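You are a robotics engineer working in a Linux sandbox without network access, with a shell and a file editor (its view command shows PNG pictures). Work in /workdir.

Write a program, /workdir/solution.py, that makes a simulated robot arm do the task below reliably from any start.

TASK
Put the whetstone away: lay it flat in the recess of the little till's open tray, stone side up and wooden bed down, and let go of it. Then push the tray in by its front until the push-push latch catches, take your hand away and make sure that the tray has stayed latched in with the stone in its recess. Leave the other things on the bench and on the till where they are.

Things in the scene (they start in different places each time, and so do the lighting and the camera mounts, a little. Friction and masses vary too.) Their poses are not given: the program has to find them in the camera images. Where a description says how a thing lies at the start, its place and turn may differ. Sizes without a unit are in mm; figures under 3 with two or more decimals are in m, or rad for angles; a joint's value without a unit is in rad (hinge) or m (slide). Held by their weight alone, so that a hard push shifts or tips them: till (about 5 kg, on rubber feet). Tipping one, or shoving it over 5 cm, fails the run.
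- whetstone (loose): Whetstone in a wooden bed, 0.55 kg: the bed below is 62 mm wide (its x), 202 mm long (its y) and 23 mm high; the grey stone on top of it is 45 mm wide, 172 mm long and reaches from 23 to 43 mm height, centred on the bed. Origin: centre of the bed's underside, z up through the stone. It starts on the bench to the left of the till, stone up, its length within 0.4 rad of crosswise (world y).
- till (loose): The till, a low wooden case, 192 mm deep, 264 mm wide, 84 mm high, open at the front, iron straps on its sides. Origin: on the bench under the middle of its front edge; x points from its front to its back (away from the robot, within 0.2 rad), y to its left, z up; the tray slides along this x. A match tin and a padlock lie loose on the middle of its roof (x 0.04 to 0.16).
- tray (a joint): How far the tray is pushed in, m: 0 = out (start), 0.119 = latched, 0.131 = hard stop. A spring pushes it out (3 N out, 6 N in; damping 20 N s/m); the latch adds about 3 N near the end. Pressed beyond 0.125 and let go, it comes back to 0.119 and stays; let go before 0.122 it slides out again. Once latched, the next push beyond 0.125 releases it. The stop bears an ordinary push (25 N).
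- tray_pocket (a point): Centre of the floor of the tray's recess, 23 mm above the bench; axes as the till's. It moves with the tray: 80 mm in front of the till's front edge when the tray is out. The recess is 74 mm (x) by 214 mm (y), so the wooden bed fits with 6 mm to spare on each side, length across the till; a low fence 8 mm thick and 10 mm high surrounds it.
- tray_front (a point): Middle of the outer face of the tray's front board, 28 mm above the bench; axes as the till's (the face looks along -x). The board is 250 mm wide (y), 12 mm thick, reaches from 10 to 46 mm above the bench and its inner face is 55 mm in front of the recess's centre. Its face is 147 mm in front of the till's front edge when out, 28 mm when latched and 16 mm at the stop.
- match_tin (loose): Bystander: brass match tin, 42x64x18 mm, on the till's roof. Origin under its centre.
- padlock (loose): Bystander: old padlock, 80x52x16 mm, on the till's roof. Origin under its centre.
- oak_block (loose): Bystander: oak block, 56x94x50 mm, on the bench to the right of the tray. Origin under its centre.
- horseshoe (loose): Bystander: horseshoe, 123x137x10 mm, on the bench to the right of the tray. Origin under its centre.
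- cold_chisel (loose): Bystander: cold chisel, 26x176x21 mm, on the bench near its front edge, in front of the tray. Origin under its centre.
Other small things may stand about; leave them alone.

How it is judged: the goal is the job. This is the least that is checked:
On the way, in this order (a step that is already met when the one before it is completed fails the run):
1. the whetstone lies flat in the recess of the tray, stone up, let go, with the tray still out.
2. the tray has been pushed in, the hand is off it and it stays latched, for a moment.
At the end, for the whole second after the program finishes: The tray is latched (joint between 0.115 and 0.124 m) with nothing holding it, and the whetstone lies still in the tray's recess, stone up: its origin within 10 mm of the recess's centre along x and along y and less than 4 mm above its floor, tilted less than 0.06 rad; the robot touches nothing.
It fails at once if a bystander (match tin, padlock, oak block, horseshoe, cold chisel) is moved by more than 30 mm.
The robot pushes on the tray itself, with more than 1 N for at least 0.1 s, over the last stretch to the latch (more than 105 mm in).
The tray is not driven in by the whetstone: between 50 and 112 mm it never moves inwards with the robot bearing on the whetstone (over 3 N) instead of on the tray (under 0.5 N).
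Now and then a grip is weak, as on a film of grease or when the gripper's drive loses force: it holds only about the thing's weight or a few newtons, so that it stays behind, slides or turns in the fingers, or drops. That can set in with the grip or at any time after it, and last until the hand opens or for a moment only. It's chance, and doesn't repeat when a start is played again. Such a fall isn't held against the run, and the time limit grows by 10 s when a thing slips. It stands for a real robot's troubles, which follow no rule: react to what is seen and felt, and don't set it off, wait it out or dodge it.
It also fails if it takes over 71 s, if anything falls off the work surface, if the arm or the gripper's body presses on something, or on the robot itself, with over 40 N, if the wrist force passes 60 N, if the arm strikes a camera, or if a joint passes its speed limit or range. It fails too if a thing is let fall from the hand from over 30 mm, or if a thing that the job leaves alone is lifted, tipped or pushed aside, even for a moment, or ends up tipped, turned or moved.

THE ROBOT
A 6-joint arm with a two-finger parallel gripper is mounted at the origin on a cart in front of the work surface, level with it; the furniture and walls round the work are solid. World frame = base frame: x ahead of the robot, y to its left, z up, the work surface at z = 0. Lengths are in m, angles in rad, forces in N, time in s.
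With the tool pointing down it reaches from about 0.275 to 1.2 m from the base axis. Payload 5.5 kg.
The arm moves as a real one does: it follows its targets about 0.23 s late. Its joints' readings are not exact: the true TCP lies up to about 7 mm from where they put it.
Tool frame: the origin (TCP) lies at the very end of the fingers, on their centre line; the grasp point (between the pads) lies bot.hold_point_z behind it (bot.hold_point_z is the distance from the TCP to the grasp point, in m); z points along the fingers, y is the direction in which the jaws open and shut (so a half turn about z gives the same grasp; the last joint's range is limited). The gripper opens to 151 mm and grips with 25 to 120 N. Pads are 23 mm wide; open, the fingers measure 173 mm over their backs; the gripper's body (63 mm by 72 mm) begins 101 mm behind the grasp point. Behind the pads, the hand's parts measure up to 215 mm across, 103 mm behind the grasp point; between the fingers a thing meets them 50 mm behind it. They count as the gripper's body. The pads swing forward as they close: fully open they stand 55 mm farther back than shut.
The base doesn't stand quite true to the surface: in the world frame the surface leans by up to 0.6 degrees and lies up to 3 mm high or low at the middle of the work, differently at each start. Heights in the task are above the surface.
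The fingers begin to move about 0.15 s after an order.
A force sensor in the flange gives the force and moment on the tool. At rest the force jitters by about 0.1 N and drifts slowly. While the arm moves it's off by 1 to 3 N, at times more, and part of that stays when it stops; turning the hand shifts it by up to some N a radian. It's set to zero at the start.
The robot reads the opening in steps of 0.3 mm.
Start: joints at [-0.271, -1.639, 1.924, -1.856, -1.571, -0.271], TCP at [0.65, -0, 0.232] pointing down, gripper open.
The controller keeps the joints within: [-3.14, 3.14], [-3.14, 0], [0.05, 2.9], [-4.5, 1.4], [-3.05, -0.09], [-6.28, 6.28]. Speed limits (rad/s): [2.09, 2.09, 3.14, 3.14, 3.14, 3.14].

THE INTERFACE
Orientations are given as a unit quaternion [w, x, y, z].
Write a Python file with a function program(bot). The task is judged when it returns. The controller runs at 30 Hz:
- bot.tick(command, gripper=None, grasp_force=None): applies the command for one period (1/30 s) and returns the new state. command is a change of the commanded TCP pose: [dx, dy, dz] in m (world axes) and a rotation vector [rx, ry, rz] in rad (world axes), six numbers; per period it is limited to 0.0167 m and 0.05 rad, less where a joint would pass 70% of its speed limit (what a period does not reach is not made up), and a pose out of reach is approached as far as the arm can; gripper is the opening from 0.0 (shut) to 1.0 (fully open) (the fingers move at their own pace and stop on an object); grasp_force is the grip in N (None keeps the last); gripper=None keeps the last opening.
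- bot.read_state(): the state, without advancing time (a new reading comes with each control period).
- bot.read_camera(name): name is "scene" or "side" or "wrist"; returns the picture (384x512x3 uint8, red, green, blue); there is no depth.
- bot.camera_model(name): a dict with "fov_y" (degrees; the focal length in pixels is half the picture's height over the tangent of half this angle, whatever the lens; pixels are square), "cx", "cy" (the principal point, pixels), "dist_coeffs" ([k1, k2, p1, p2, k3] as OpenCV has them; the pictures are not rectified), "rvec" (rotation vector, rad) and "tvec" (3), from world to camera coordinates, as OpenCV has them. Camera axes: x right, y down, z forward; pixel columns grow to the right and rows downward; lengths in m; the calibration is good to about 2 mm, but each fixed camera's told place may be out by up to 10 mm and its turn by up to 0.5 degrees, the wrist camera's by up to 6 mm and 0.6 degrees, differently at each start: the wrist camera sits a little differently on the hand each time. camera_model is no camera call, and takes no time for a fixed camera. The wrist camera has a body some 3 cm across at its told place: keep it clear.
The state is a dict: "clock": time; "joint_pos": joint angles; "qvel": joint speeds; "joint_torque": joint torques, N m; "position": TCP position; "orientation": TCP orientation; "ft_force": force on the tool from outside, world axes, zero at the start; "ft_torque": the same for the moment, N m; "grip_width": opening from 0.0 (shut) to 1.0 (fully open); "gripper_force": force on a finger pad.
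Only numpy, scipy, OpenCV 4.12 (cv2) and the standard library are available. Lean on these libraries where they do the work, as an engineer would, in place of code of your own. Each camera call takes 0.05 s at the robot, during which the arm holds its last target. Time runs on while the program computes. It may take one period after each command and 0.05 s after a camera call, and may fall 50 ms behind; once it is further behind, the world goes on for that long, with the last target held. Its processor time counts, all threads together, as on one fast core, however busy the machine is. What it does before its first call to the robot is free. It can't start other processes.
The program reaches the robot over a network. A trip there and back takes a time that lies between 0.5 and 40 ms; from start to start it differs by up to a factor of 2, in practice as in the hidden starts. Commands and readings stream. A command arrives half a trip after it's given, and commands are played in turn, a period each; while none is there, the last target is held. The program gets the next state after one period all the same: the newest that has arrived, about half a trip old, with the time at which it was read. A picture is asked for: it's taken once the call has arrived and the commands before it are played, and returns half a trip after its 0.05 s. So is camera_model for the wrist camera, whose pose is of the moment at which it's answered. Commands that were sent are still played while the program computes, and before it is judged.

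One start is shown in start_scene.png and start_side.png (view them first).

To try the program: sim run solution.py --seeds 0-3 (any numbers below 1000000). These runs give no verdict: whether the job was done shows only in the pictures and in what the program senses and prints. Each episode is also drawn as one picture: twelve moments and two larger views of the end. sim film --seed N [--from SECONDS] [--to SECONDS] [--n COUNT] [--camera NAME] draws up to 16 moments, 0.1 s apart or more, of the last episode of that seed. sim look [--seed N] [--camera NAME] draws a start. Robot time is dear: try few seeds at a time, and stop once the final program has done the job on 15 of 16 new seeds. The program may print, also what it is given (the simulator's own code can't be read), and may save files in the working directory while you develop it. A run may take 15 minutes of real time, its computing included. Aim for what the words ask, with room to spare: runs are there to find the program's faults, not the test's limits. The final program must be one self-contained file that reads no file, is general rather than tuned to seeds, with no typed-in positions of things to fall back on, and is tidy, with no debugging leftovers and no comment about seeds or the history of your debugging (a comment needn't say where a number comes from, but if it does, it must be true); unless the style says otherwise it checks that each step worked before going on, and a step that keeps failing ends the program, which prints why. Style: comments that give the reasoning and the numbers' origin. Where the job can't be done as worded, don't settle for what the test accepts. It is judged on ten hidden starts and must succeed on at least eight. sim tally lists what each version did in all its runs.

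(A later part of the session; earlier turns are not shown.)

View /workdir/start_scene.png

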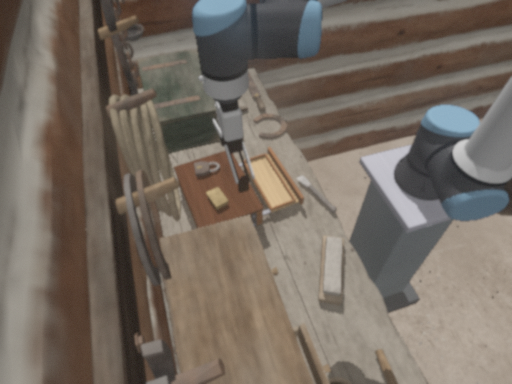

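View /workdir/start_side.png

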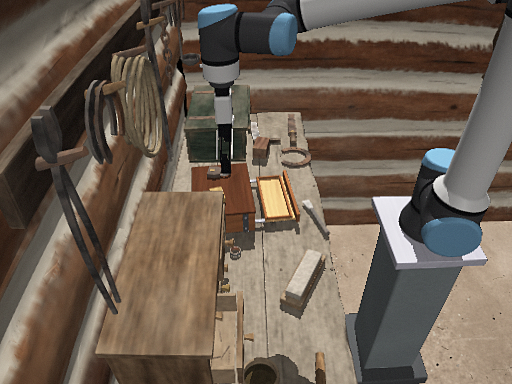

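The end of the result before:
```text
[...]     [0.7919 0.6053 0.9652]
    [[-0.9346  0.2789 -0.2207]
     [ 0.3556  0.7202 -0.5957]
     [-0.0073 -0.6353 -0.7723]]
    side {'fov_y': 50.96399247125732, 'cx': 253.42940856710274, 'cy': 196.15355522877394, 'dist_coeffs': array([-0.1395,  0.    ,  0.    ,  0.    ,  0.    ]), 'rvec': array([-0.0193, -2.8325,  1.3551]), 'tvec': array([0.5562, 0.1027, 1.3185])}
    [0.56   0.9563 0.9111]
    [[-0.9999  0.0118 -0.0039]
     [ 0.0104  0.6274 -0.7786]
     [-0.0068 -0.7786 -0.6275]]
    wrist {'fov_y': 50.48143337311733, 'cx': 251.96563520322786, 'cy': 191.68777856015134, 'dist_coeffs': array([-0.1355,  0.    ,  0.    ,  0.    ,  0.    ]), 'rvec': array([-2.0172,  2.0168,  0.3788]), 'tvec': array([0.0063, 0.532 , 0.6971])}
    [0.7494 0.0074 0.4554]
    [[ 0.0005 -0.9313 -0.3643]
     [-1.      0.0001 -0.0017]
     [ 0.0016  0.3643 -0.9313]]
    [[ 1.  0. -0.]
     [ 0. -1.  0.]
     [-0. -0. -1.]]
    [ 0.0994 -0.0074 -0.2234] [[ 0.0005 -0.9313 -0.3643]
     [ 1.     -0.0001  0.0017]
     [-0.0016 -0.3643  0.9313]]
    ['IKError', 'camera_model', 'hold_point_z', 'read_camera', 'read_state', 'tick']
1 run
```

```bash
cd /workdir; cat > probe1.py <<'E'
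import numpy as np, cv2, pickle, time, os
from scipy.spatial.transform import Rotation as R
DOWN=R.from_quat([0,1,0,0],scalar_first=True)
def program(bot):
    s=bot.read_state(); cur=[np.array(s['position']),R.from_quat(s['orientation'],scalar_first=True)]
    shots=[]
    def shot(c='wrist'):
        shots.append(dict(cam=c,img=bot.read_camera(c),model=bot.camera_model(c),state=bot.read_state()))
    def move(p,yaw,g=None):
        r=R.from_euler('z',yaw,degrees=True)*DOWN
        d=np.r_[np.array(p)-cur[0],(r*cur[1].inv()).as_rotvec()]
        T=max(np.linalg.norm(d[:3])/0.2,np.linalg.norm(d[3:])/0.8,0.5); n=int(T*30)
        u=np.linspace(0,1,n+1); u=u*u*(3-2*u)
        for k in np.diff(u): bot.tick(d*k,g)
        cur[:]=[np.array(p,float),r]
        for i in range(18): s=bot.tick(np.zeros(6))
        print(round(s['clock'],2),np.round((s['position']-cur[0])*1000,2),np.round(s['ft_force'],2),s['grip_width'])
    shot('scene');shot('side');shot()
    move([0.55,-0.05,0.25],0);shot()
    move([0.52,0.28,0.25],0);shot()
    move([0.52,0.28,0.2],-90,0.55);shot();shot('side');shot('scene')
    move([0.54,-0.05,0.16],-90,0.3);shot()
    move([0.54,-0.05,0.16],-180,0.0);shot()
    n=len(os.listdir('data'))
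    pickle.dump(shots,open(f'data/p{n}.pkl','wb'))
E
sim run probe1.py --seeds 0-3; ls data; python3 -c "
import pickle,cv2,numpy as np
for n in range(4):
    S=pickle.load(open(f'data/p{n}.pkl','rb'))
    im=[s['img'][...,::-1] for s in S[1:]]
    cv2.imwrite(f'm{n}.png',np.vstack([np.hstack(im[3*i:3*i+3]) for i in range(3)]))
"
```

```text
seed 0: ran (12.51 s)
  peaks (forces smoothed over 0.04 s; joint_speed as a share of its limit): {'wrist_N': 1.86, 'joint_speed': 0.38}
  printed:
    1.29 [0.25 0.1  0.  ] [ 0.23 -0.13 -0.16] 0.9995822281167108
    3.58 [ 0.06 -0.12  0.04] [-0.23 -0.36 -0.  ] 0.9995822281167108
    6.17 [ 0.02 -0.    0.02] [ 5.14 -7.78  0.26] 0.5496684350132626
    8.57 [0.04 0.12 0.06] [ 5.47 -7.66  0.07] 0.29926392572944294
    11.15 [0.04 0.01 0.02] [ -2.71 -13.09  -0.26] 0.0
seed 1: ran (12.5 s)
  peaks (forces smoothed over 0.04 s; joint_speed as a share of its limit): {'wrist_N': 1.88, 'joint_speed': 0.38}
  printed:
    1.29 [0.24 0.12 0.02] [0.39 0.53 0.5 ] 0.9995822281167108
    3.58 [ 0.02 -0.12  0.02] [ 0.39 -0.2  -0.02] 0.9995822281167108
    6.17 [-0.02 -0.02  0.03] [-6.66  0.82  0.25] 0.5496684350132626
    8.56 [-0.    0.1   0.05] [-6.57  0.98  0.03] 0.29926392572944294
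    11.14 [-0.   -0.02  0.02] [-4.93  7.94  0.  ] -0.0
seed 2: ran (12.51 s)
  peaks (forces smoothed over 0.04 s; joint_speed as a share of its limit): {'wrist_N': 1.86, 'joint_speed': 0.38}
  printed:
    1.29 [0.25 0.04 0.01] [ 0.23 -0.2   0.5 ] 0.9995822281167108
    3.58 [ 0.03 -0.14 -0.  ] [ 0.06 -0.77 -0.05] 0.9995822281167108
    6.17 [ 0.01 -0.    0.03] [-2.31 -0.71  0.86] 0.5496684350132626
    8.57 [0.   0.07 0.03] [-1.91 -0.78  0.01] 0.29926392572944294
    11.16 [ 0.03 -0.    0.01] [-2.98  1.49  0.21] -0.0
seed 3: ran (12.5 s)
  peaks (forces smoothed over 0.04 s; joint_speed as a share of its limit): {'wrist_N': 1.85, 'joint_speed': 0.38}
  printed:
    1.29 [ 0.22  0.09 -0.01] [ 0.08 -0.2  -0.5 ] 0.9995822281167108
    3.58 [ 0.01 -0.14  0.03] [-0.32 -0.62 -0.33] 0.9995822281167108
    6.17 [0.   0.02 0.05] [ 0.09 -1.6  -0.04] 0.5496684350132626
    8.56 [0.01 0.09 0.04] [ 0.23 -1.73 -0.78] 0.29926392572944294
    11.14 [-0.03  0.   -0.02] [-1.6  -1.95 -0.57] 0.0
seed 0 drawn, picture: /workdir/pics/film_5_0.png
seed 1 drawn, picture: /workdir/pics/film_5_1.png
seed 2 drawn, picture: /workdir/pics/film_5_2.png
seed 3 drawn, picture: /workdir/pics/film_5_3.png
4 run
p0.pkl
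p1.pkl
p2.pkl
p3.pkl
```

View /workdir/m0.png

View /workdir/m1.png

View /workdir/m3.png

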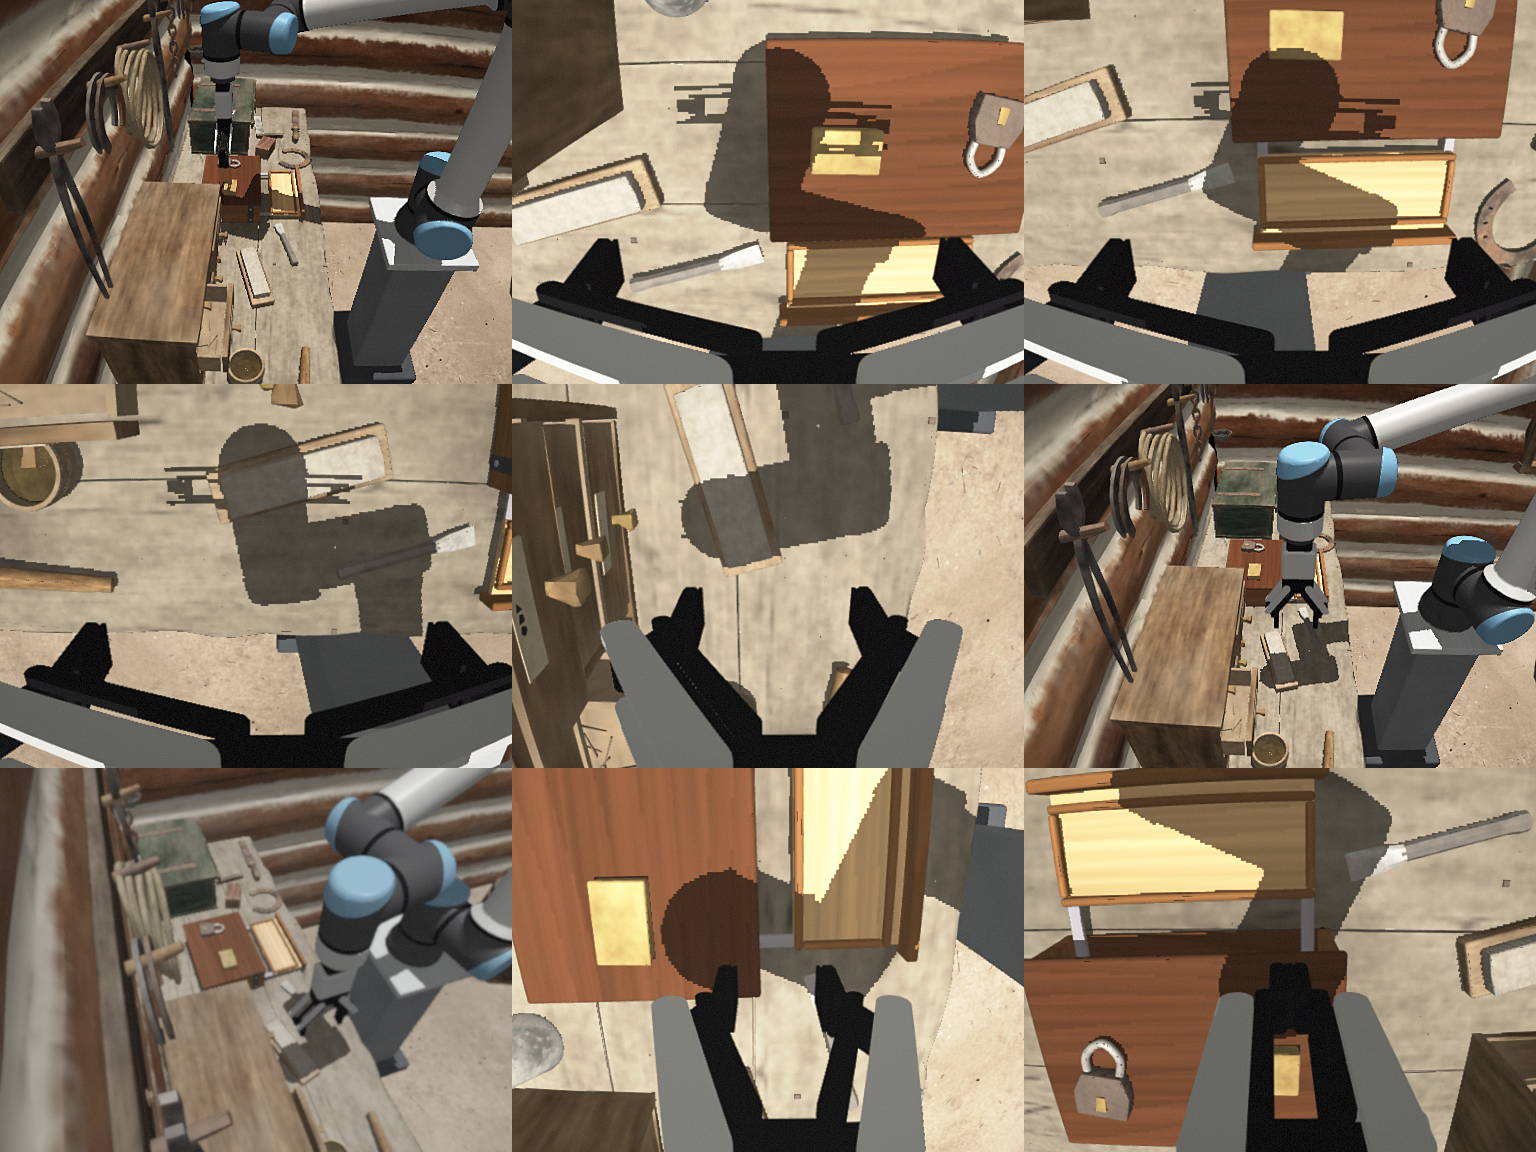

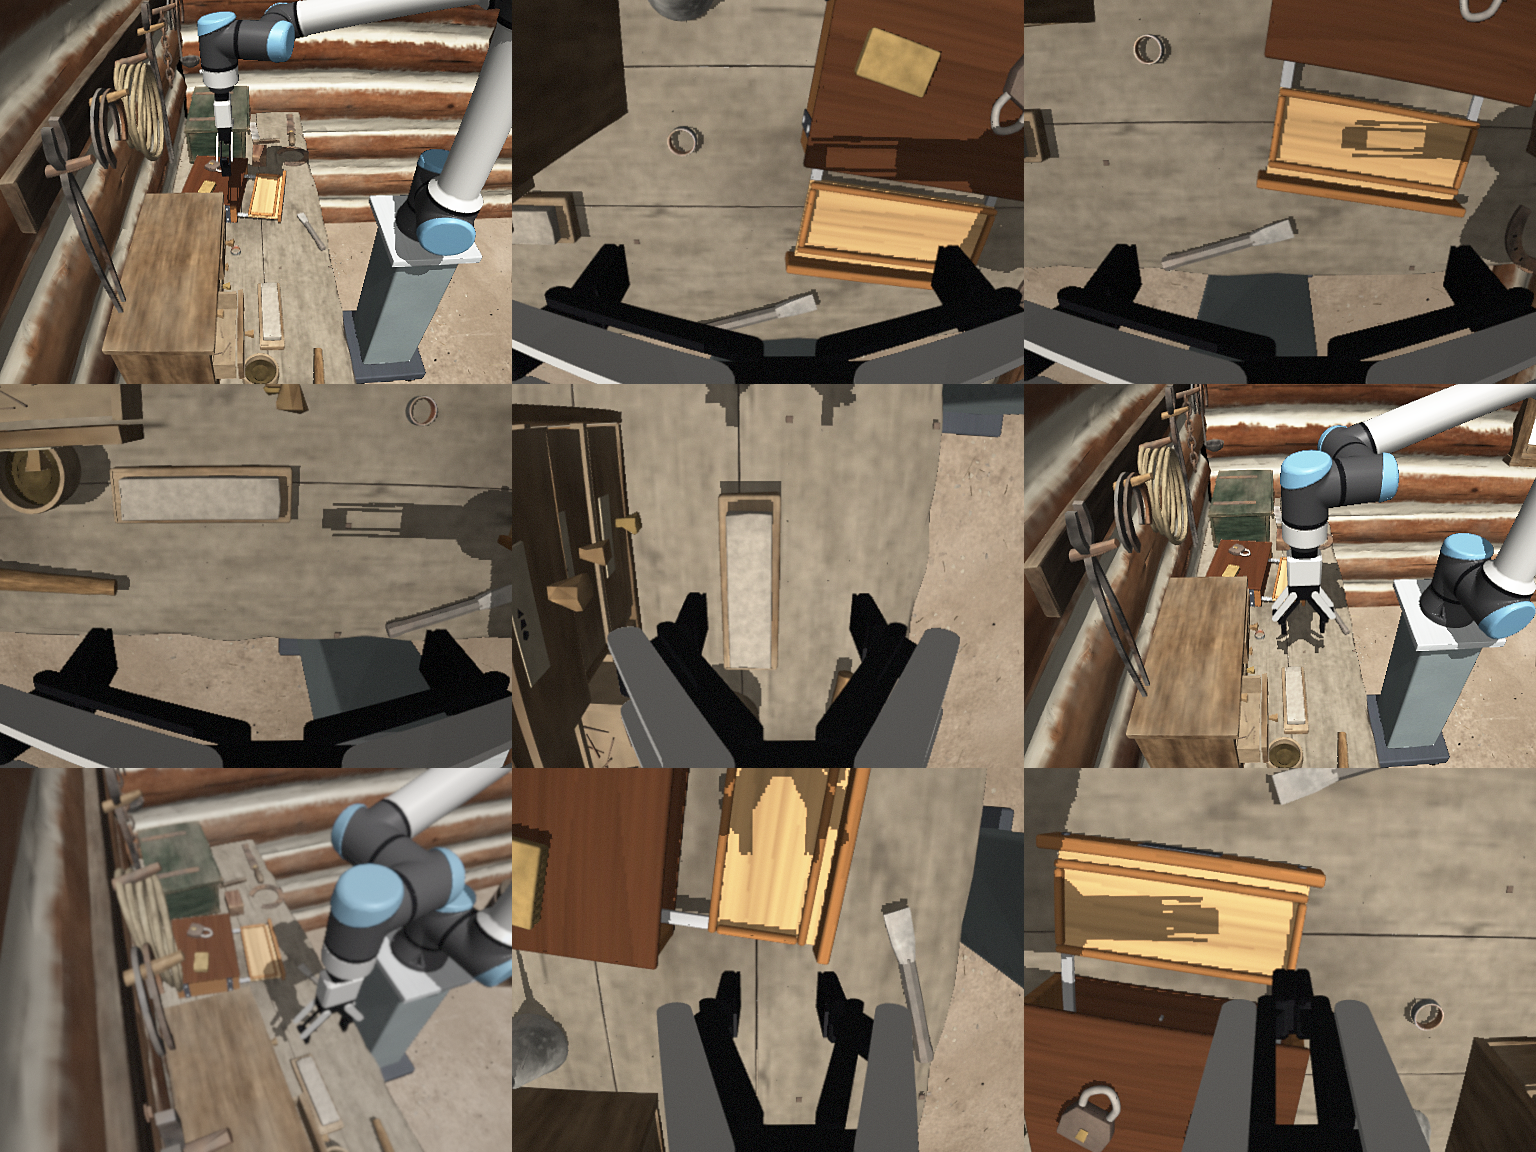

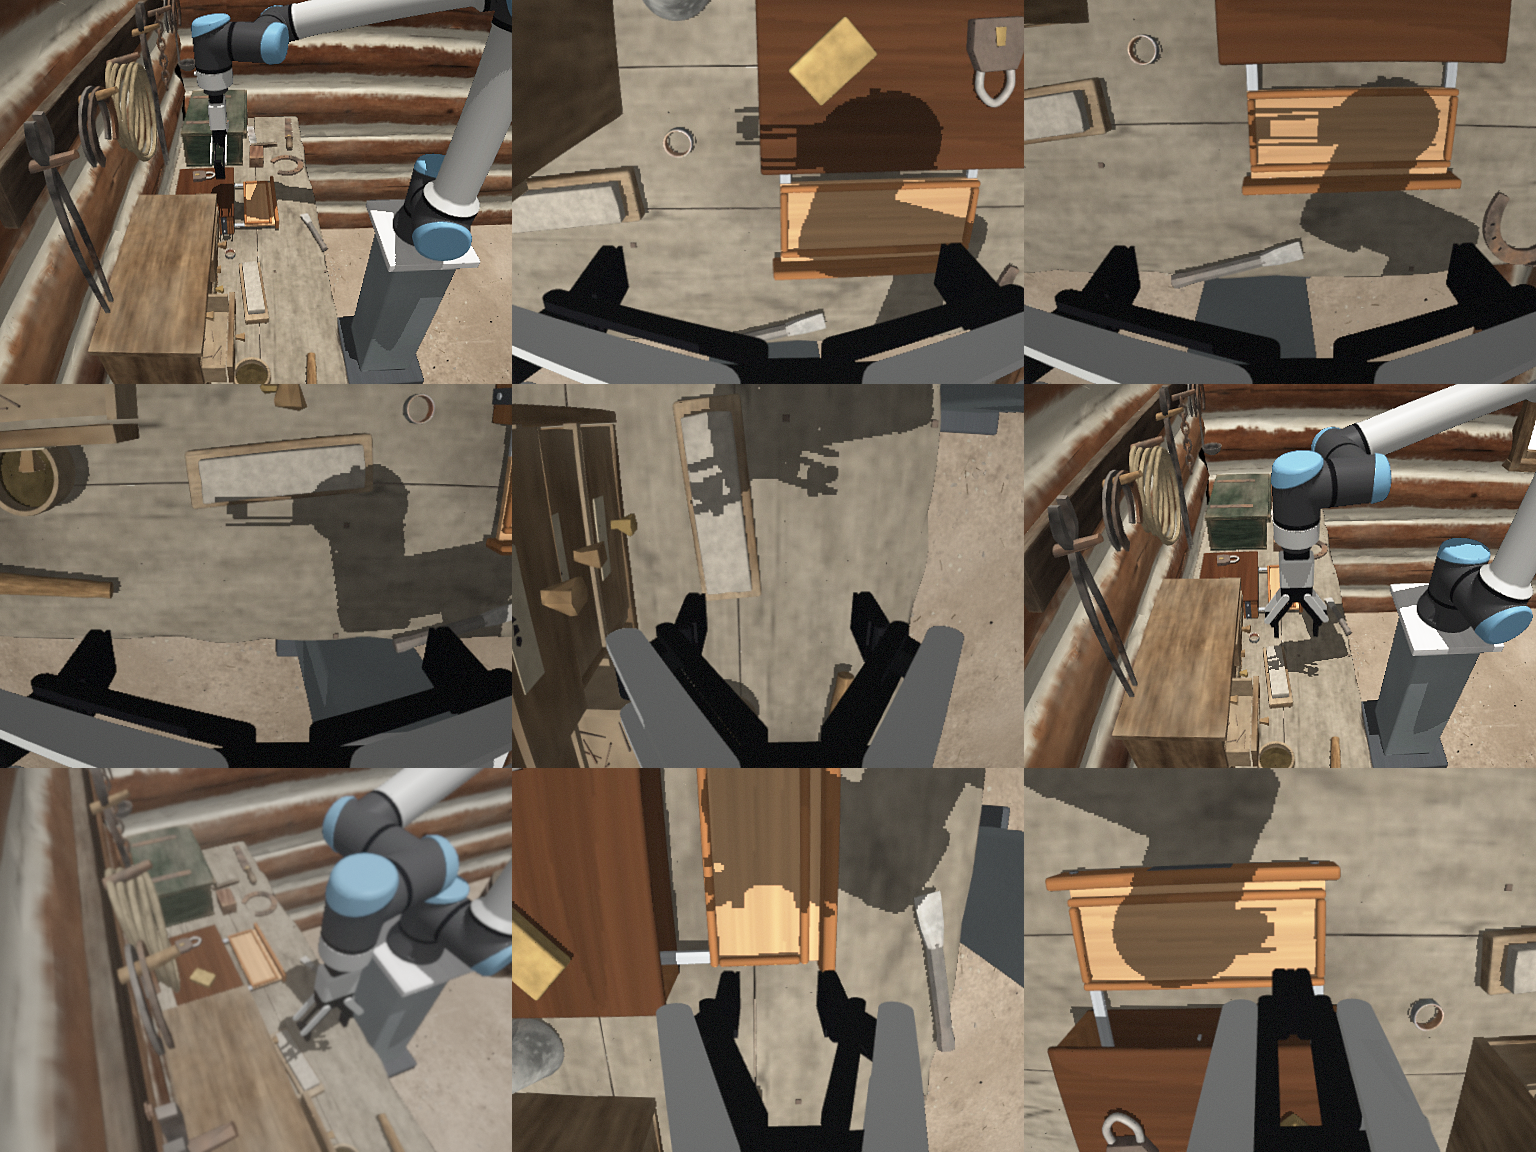

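```bash
cd /workdir; cat > lib.py <<'E'
import pickle,cv2,numpy as np
from scipy.spatial.transform import Rotation as R
np.set_printoptions(precision=4,suppress=True,linewidth=160)
def load(n): return pickle.load(open(f'data/p{n}.pkl','rb'))
def K(m):
    f=192/np.tan(np.radians(m['fov_y']/2)); return np.array([[f,0,m['cx']],[0,f,m['cy']],[0,0,1]])
def ray(s,uv):
    m=s['model']; x=cv2.undistortPoints(np.array([[uv]],float),K(m),np.array(m['dist_coeffs']))[0,0]
    Rm=R.from_rotvec(m['rvec']).as_matrix(); d=Rm.T@np.r_[x,1]; return -Rm.T@m['tvec'],d/np.linalg.norm(d)
def tri(*obs):
    A=np.zeros((3,3));b=np.zeros(3)
    for s,uv in obs:
        o,d=ray(s,uv);P=np.eye(3)-np.outer(d,d);A+=P;b+=P@o
    return np.linalg.solve(A,b)
def onz(s,uv,z):
    o,d=ray(s,uv);return o+d*(z-o[2])/d[2]
def proj(s,P):
    m=s['model'];return cv2.projectPoints(np.array(P,float).reshape(-1,3),np.array(m['rvec']),np.array(m['tvec']),K(m),np.array(m['dist_coeffs']))[0][:,0]
E
python3 -c "
from lib import *
S=load(1)
# knobs
print('knob low',tri((S[4],(272,10)),(S[5],(126,138))))
print('knob mid',tri((S[4],(292,14)),(S[5],(91,166))))
print('ring',onz(S[2],(170,141),0.01),onz(S[3],(126,48),0.01))
print('chest corner',tri((S[1],(226,194)),(S[7],(228,216))), 'foot',onz(S[2],(114,112),0))
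print('drawer',tri((S[4],(143,42)),(S[1],(243,293))))
print('bowl',onz(S[4],(35,92),0.05),'handle',onz(S[4],(118,203),0.02))
for n in range(4):
    S=load(n);print(S[2]['model']['fov_y'],S[2]['model']['cx'],S[2]['model']['dist_coeffs'])
    for s in S[2:]:
        if s['cam']!='wrist':continue
        m=s['model'];Rm=R.from_rotvec(m['rvec']).as_matrix();Rt=R.from_quat(s['state']['orientation'],scalar_first=True).as_matrix()
        print(Rt.T@(-Rm.T@m['tvec']-s['state']['position']),R.from_matrix(Rt.T@Rm.T).as_rotvec())
rows=[]
for n in range(4):
    S=load(n);row=[]
    for k,(x,y) in ((3,(200,60)),(4,(100,20))):
        im=S[k]['img'][y:y+200,x:x+300].astype(np.float32)
        L=np.log(cv2.GaussianBlur(im,(0,0),0.7)+4)
        c=L[...,0]-L[...,2]
        lo,hi=(0,1.4) if k==3 else (0,0.7)
        row+= [im[...,::-1].astype(np.uint8),cv2.cvtColor(np.clip((c-lo)/(hi-lo)*255,0,255).astype(np.uint8),8)]
    rows.append(np.hstack(row))
cv2.imwrite('m.png',cv2.resize(np.vstack(rows),None,fx=1.6,fy=1.6,interpolation=cv2.INTER_CUBIC))
"
```

View /workdir/m.png

```text
knob low [0.6426 0.2682 0.0636]
knob mid [0.6335 0.2597 0.1734]
ring [0.6365 0.099  0.01  ] [0.6386 0.0957 0.01  ]
chest corner [0.6731 0.0725 0.1876] foot [0.6686 0.1636 0.    ]
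drawer [0.6158 0.3737 0.136 ]
bowl [0.5682 0.5184 0.05  ] handle [0.4271 0.4508 0.02  ]
50.48143337311733 251.96563520322786 [-0.1355  0.      0.      0.      0.    ]
[ 0.0994 -0.0074 -0.2233] [-0.2939 -0.2913  1.5507]
[ 0.0994 -0.0074 -0.2234] [-0.2939 -0.2913  1.5507]
[ 0.0994 -0.0074 -0.2233] [-0.2939 -0.2913  1.5507]
[ 0.0994 -0.0074 -0.2234] [-0.2939 -0.2913  1.5506]
[ 0.0994 -0.0074 -0.2234] [-0.2939 -0.2913  1.5507]
[ 0.0994 -0.0074 -0.2234] [-0.2939 -0.2913  1.5507]
50.48143337311733 251.96563520322786 [-0.1355  0.      0.      0.      0.    ]
[ 0.0994 -0.0074 -0.2234] [-0.2939 -0.2912  1.5507]
[ 0.0994 -0.0074 -0.2234] [-0.2939 -0.2912  1.5507]
[ 0.0994 -0.0074 -0.2234] [-0.2939 -0.2913  1.5507]
[ 0.0994 -0.0074 -0.2233] [-0.2939 -0.2912  1.5507]
[ 0.0994 -0.0074 -0.2234] [-0.2939 -0.2913  1.5507]
[ 0.0994 -0.0074 -0.2233] [-0.2939 -0.2912  1.5507]
50.48143337311733 251.96563520322786 [-0.1355  0.      0.      0.      0.    ]
[ 0.0994 -0.0074 -0.2233] [-0.2939 -0.2913  1.5508]
[ 0.0994 -0.0074 -0.2234] [-0.2939 -0.2913  1.5507]
[ 0.0994 -0.0074 -0.2233] [-0.2939 -0.2913  1.5507]
[ 0.0994 -0.0074 -0.2233] [-0.2939 -0.2913  1.5507]
[ 0.0994 -0.0074 -0.2233] [-0.2939 -0.2913  1.5508]
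[ 0.0994 -0.0074 -0.2233] [-0.2938 -0.2912  1.5507]
50.48143337311733 251.96563520322786 [-0.1355  0.      0.      0.      0.    ]
[ 0.0994 -0.0074 -0.2233] [-0.2939 -0.2913  1.5507]
[ 0.0994 -0.0074 -0.2233] [-0.2939 -0.2914  1.5507]
[ 0.0994 -0.0074 -0.2234] [-0.2939 -0.2912  1.5507]
[ 0.0994 -0.0074 -0.2234] [-0.2939 -0.2913  1.5507]
[ 0.0994 -0.0074 -0.2233] [-0.2939 -0.2912  1.5507]
[ 0.0994 -0.0074 -0.2233] [-0.2939 -0.2912  1.5508]
```

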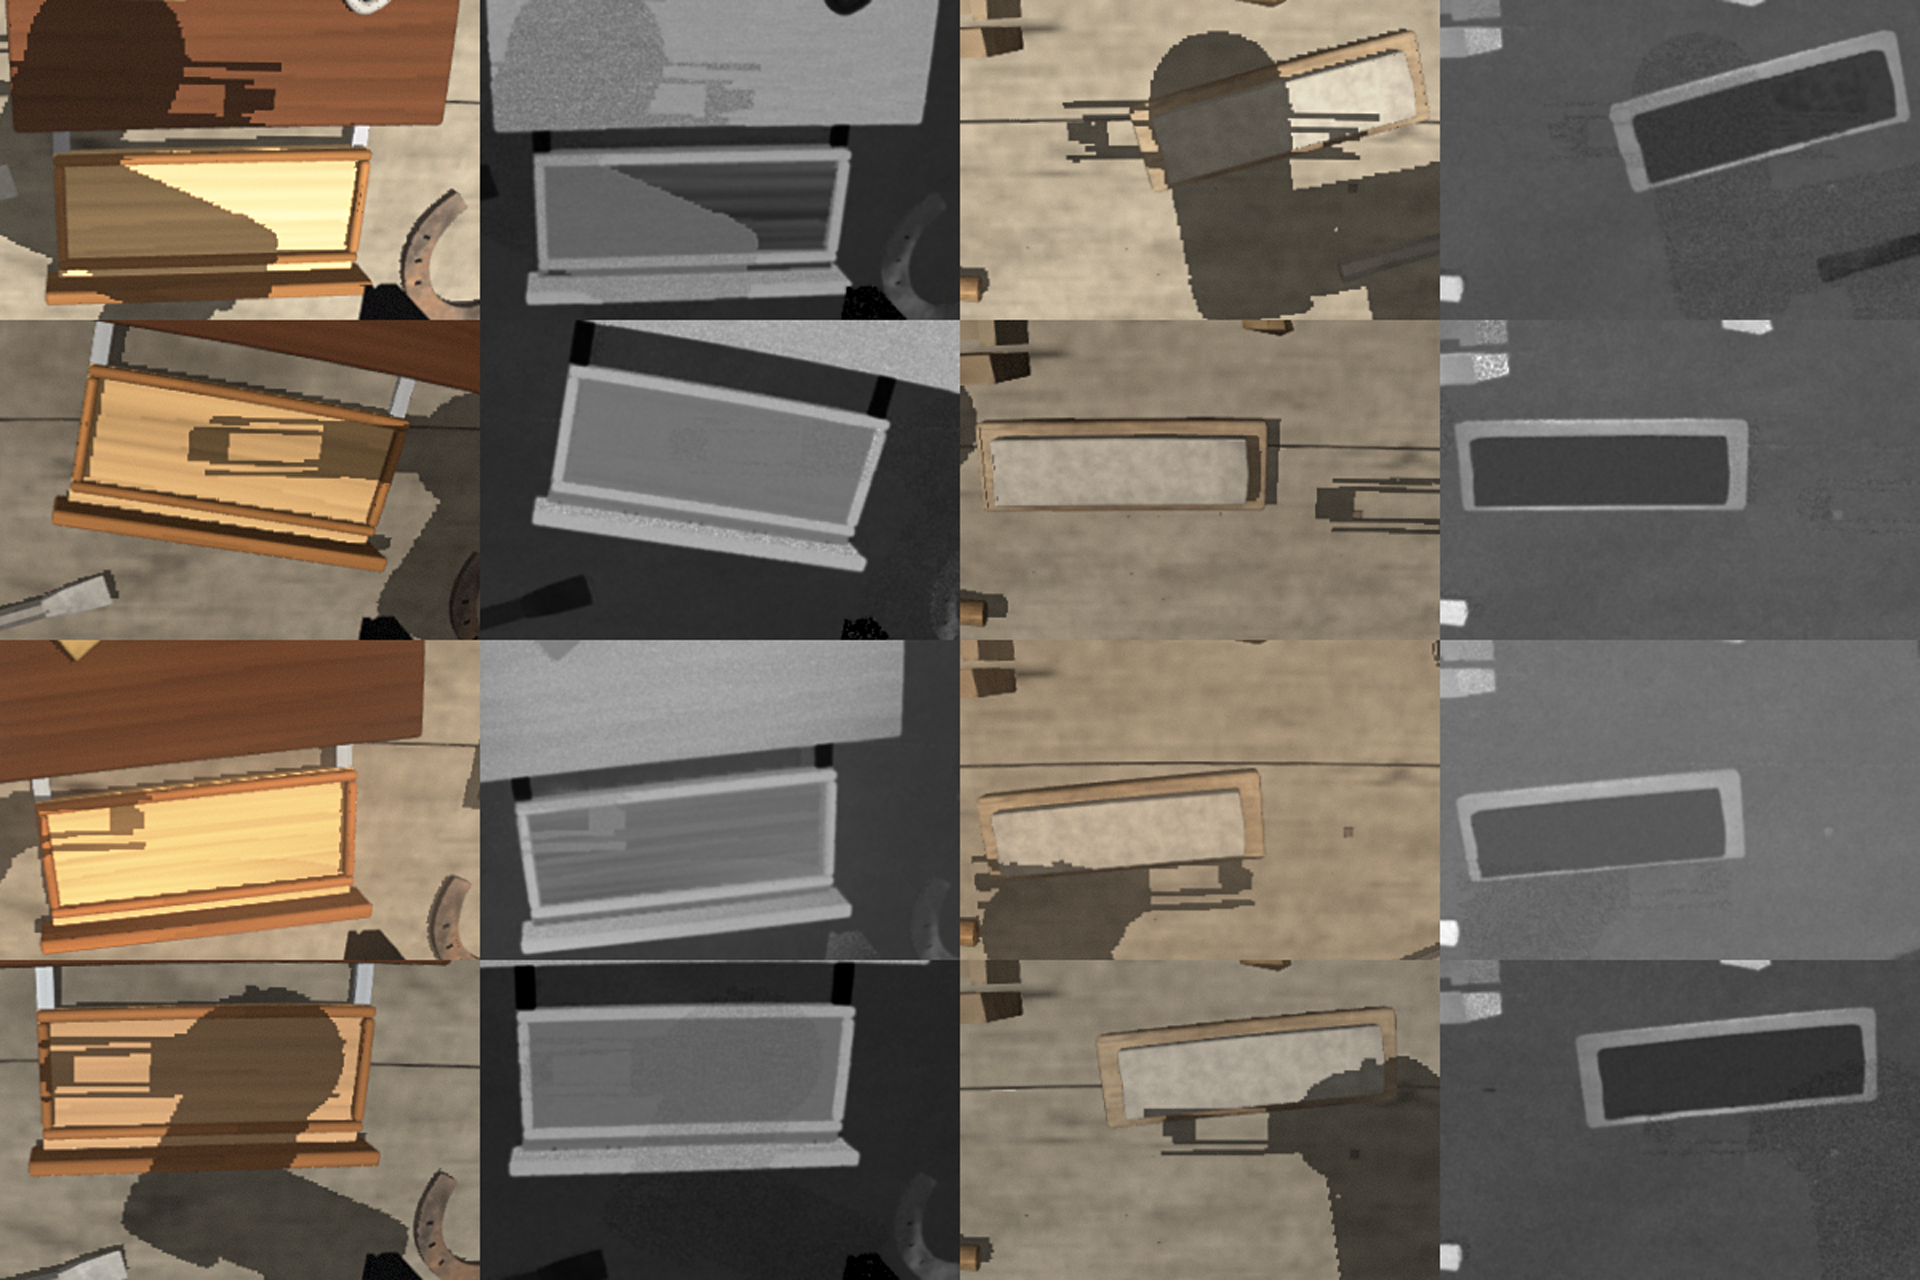

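```bash
cd /workdir; python3 -c "
from lib import *
S=load(1)
def crop(s,x,y,w,h,k):
    im=cv2.resize(s['img'][y:y+h,x:x+w,::-1],None,fx=k,fy=k,interpolation=cv2.INTER_CUBIC)
    im=(255*(im/255.)**0.7).astype(np.uint8)
    for u in range(-(-x//20)*20,x+w,20):
        cv2.line(im,(int((u-x+.5)*k),0),(int((u-x+.5)*k),12),(0,0,255));cv2.putText(im,str(u),(int((u-x)*k),24),0,0.45,(0,255,255))
    for v in range(-(-y//20)*20,y+h,20):
        cv2.line(im,(0,int((v-y+.5)*k)),(12,int((v-y+.5)*k)),(0,0,255));cv2.putText(im,str(v),(14,int((v-y+.5)*k)+4),0,0.45,(0,255,255))
    return im
cv2.imwrite('m.png',np.hstack([crop(S[5],0,0,200,380,3),crop(S[6],170,80,160,285,4),crop(S[7],200,100,160,285,4)[:1140]]))
"
for s in $(seq 4 27); do sim look --seed $s --camera side >/dev/null; done; ls pics | wc -l
```

View /workdir/m.png

```text
40
Traceback (most recent call last):
  File "<string>", line 12, in <module>
    cv2.imwrite('m.png',np.hstack([crop(S[5],0,0,200,380,3),crop(S[6],170,80,160,285,4),crop(S[7],200,100,160,285,4)[:1140]]))
                        ~~~~~~~~~^^^^^^^^^^^^^^^^^^^^^^^^^^^^^^^^^^^^^^^^^^^^^^^^^^^^^^^^^^^^^^^^^^^^^^^^^^^^^^^^^^^^^^^^^^^^
ValueError: all the input array dimensions except for the concatenation axis must match exactly, but along dimension 0, the array at index 0 has size 1140 and the array at index 2 has size 1136
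```

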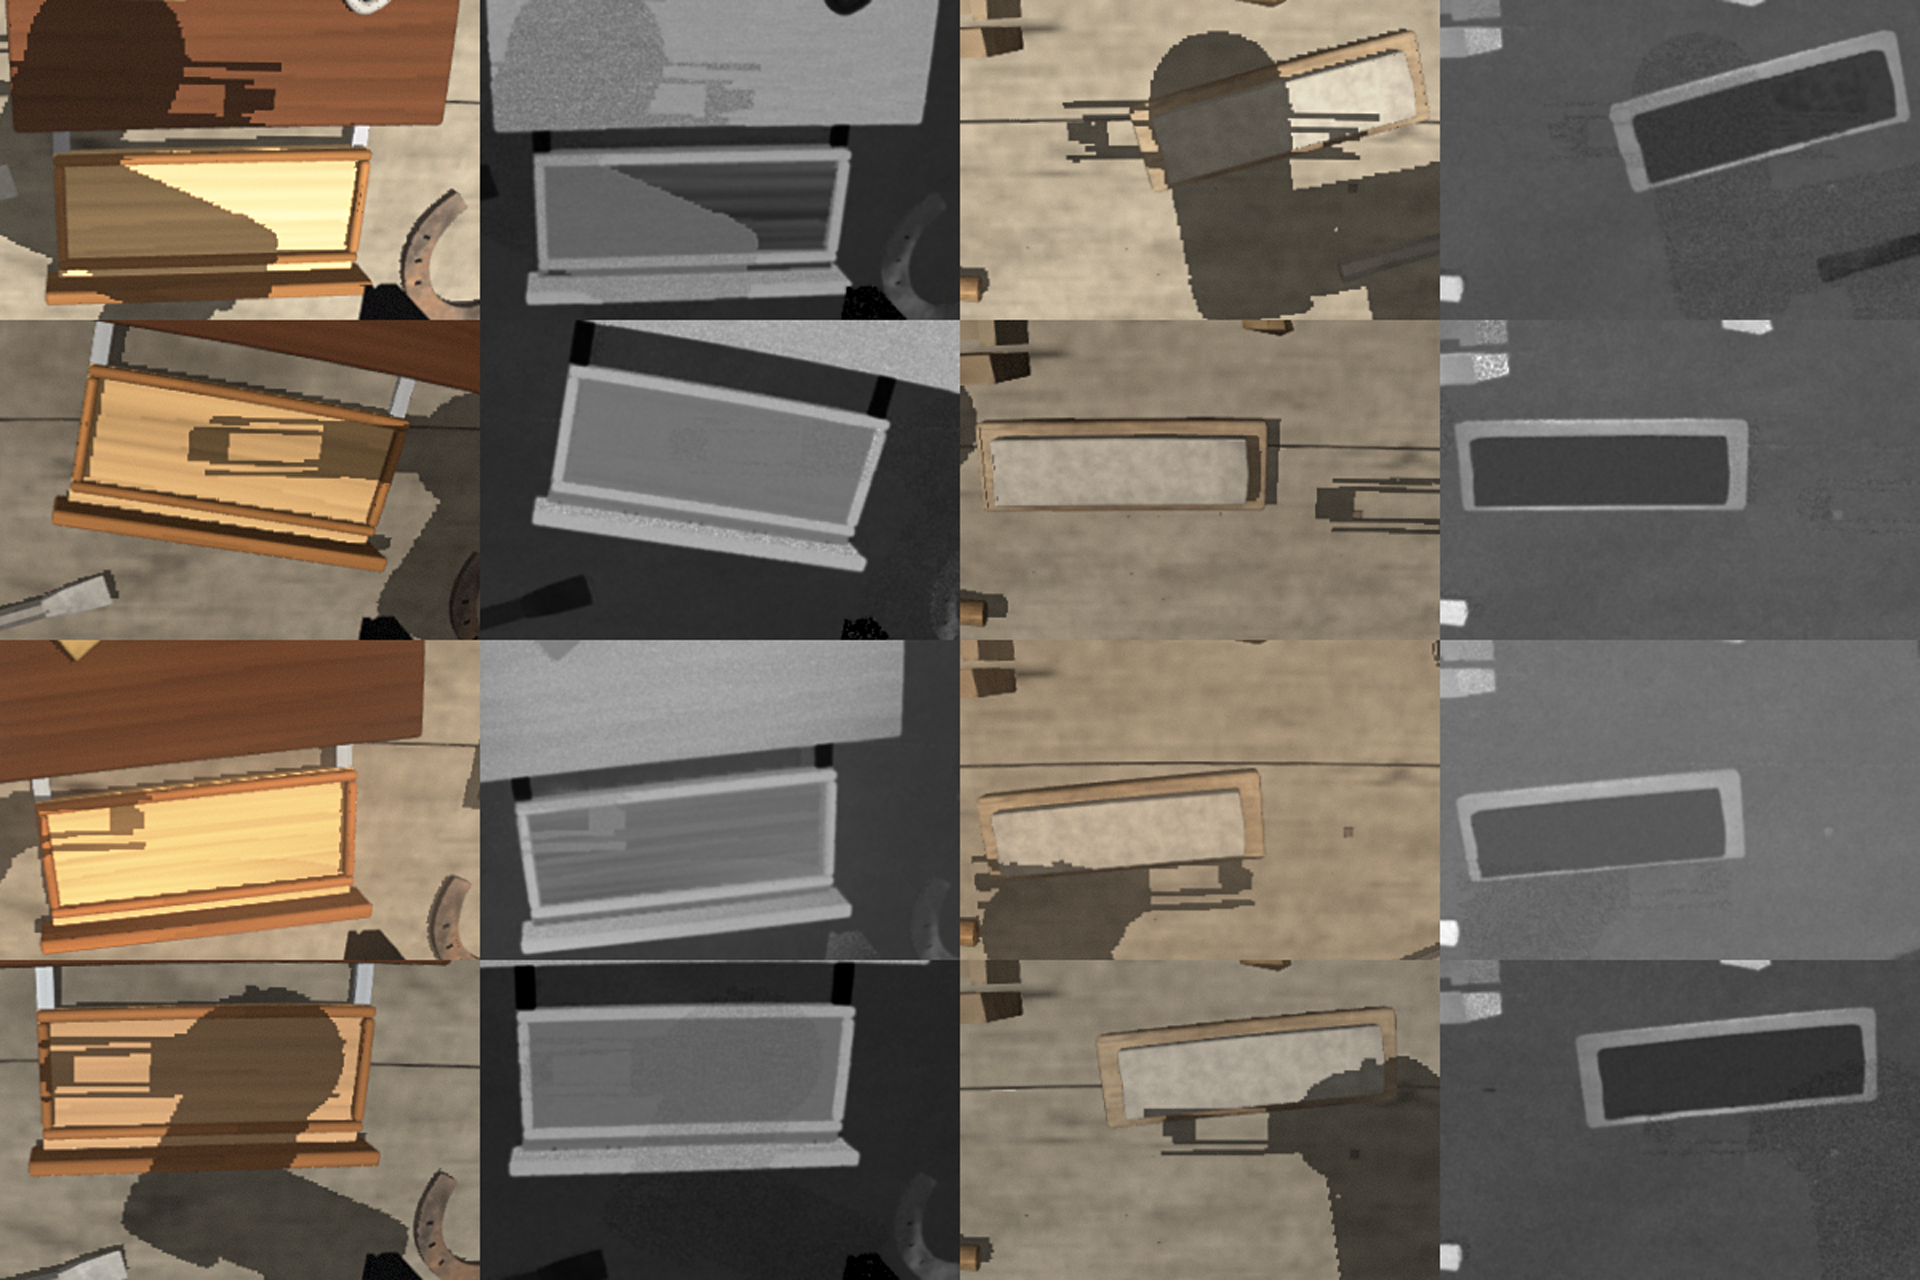

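```bash
cd /workdir; cat >> lib.py <<'E'
def crop(s,x,y,w,h,k):
    im=cv2.resize(s['img'][y:y+h,x:x+w,::-1],None,fx=k,fy=k,interpolation=cv2.INTER_CUBIC)
    im=(255*(im/255.)**0.7).astype(np.uint8)
    for u in range(-(-x//20)*20,x+w,20):
        cv2.line(im,(int((u-x+.5)*k),0),(int((u-x+.5)*k),12),(0,0,255));cv2.putText(im,str(u),(int((u-x)*k),24),0,0.45,(0,255,255))
    for v in range(-(-y//20)*20,y+h,20):
        cv2.line(im,(0,int((v-y+.5)*k)),(12,int((v-y+.5)*k)),(0,0,255));cv2.putText(im,str(v),(14,int((v-y+.5)*k)+4),0,0.45,(0,255,255))
    return im
E
python3 -c "
from lib import *
S=load(1)
cv2.imwrite('m.png',np.hstack([crop(S[5],0,0,200,380,3)[:1136],crop(S[6],170,80,160,284,4),crop(S[4],200,0,160,284,4)]))
im=[cv2.resize(cv2.imread(f'pics/look_{i}.png')[130:384,170:370],None,fx=1.4,fy=1.4) for i in sorted(int(f[5:-4]) for f in __import__('os').listdir('pics') if f.startswith('look'))[12:]]
cv2.imwrite('m1.png',np.vstack([np.hstack(im[6*i:6*i+6]) for i in range(4)]))
"
```

View /workdir/m.png

View /workdir/m1.png

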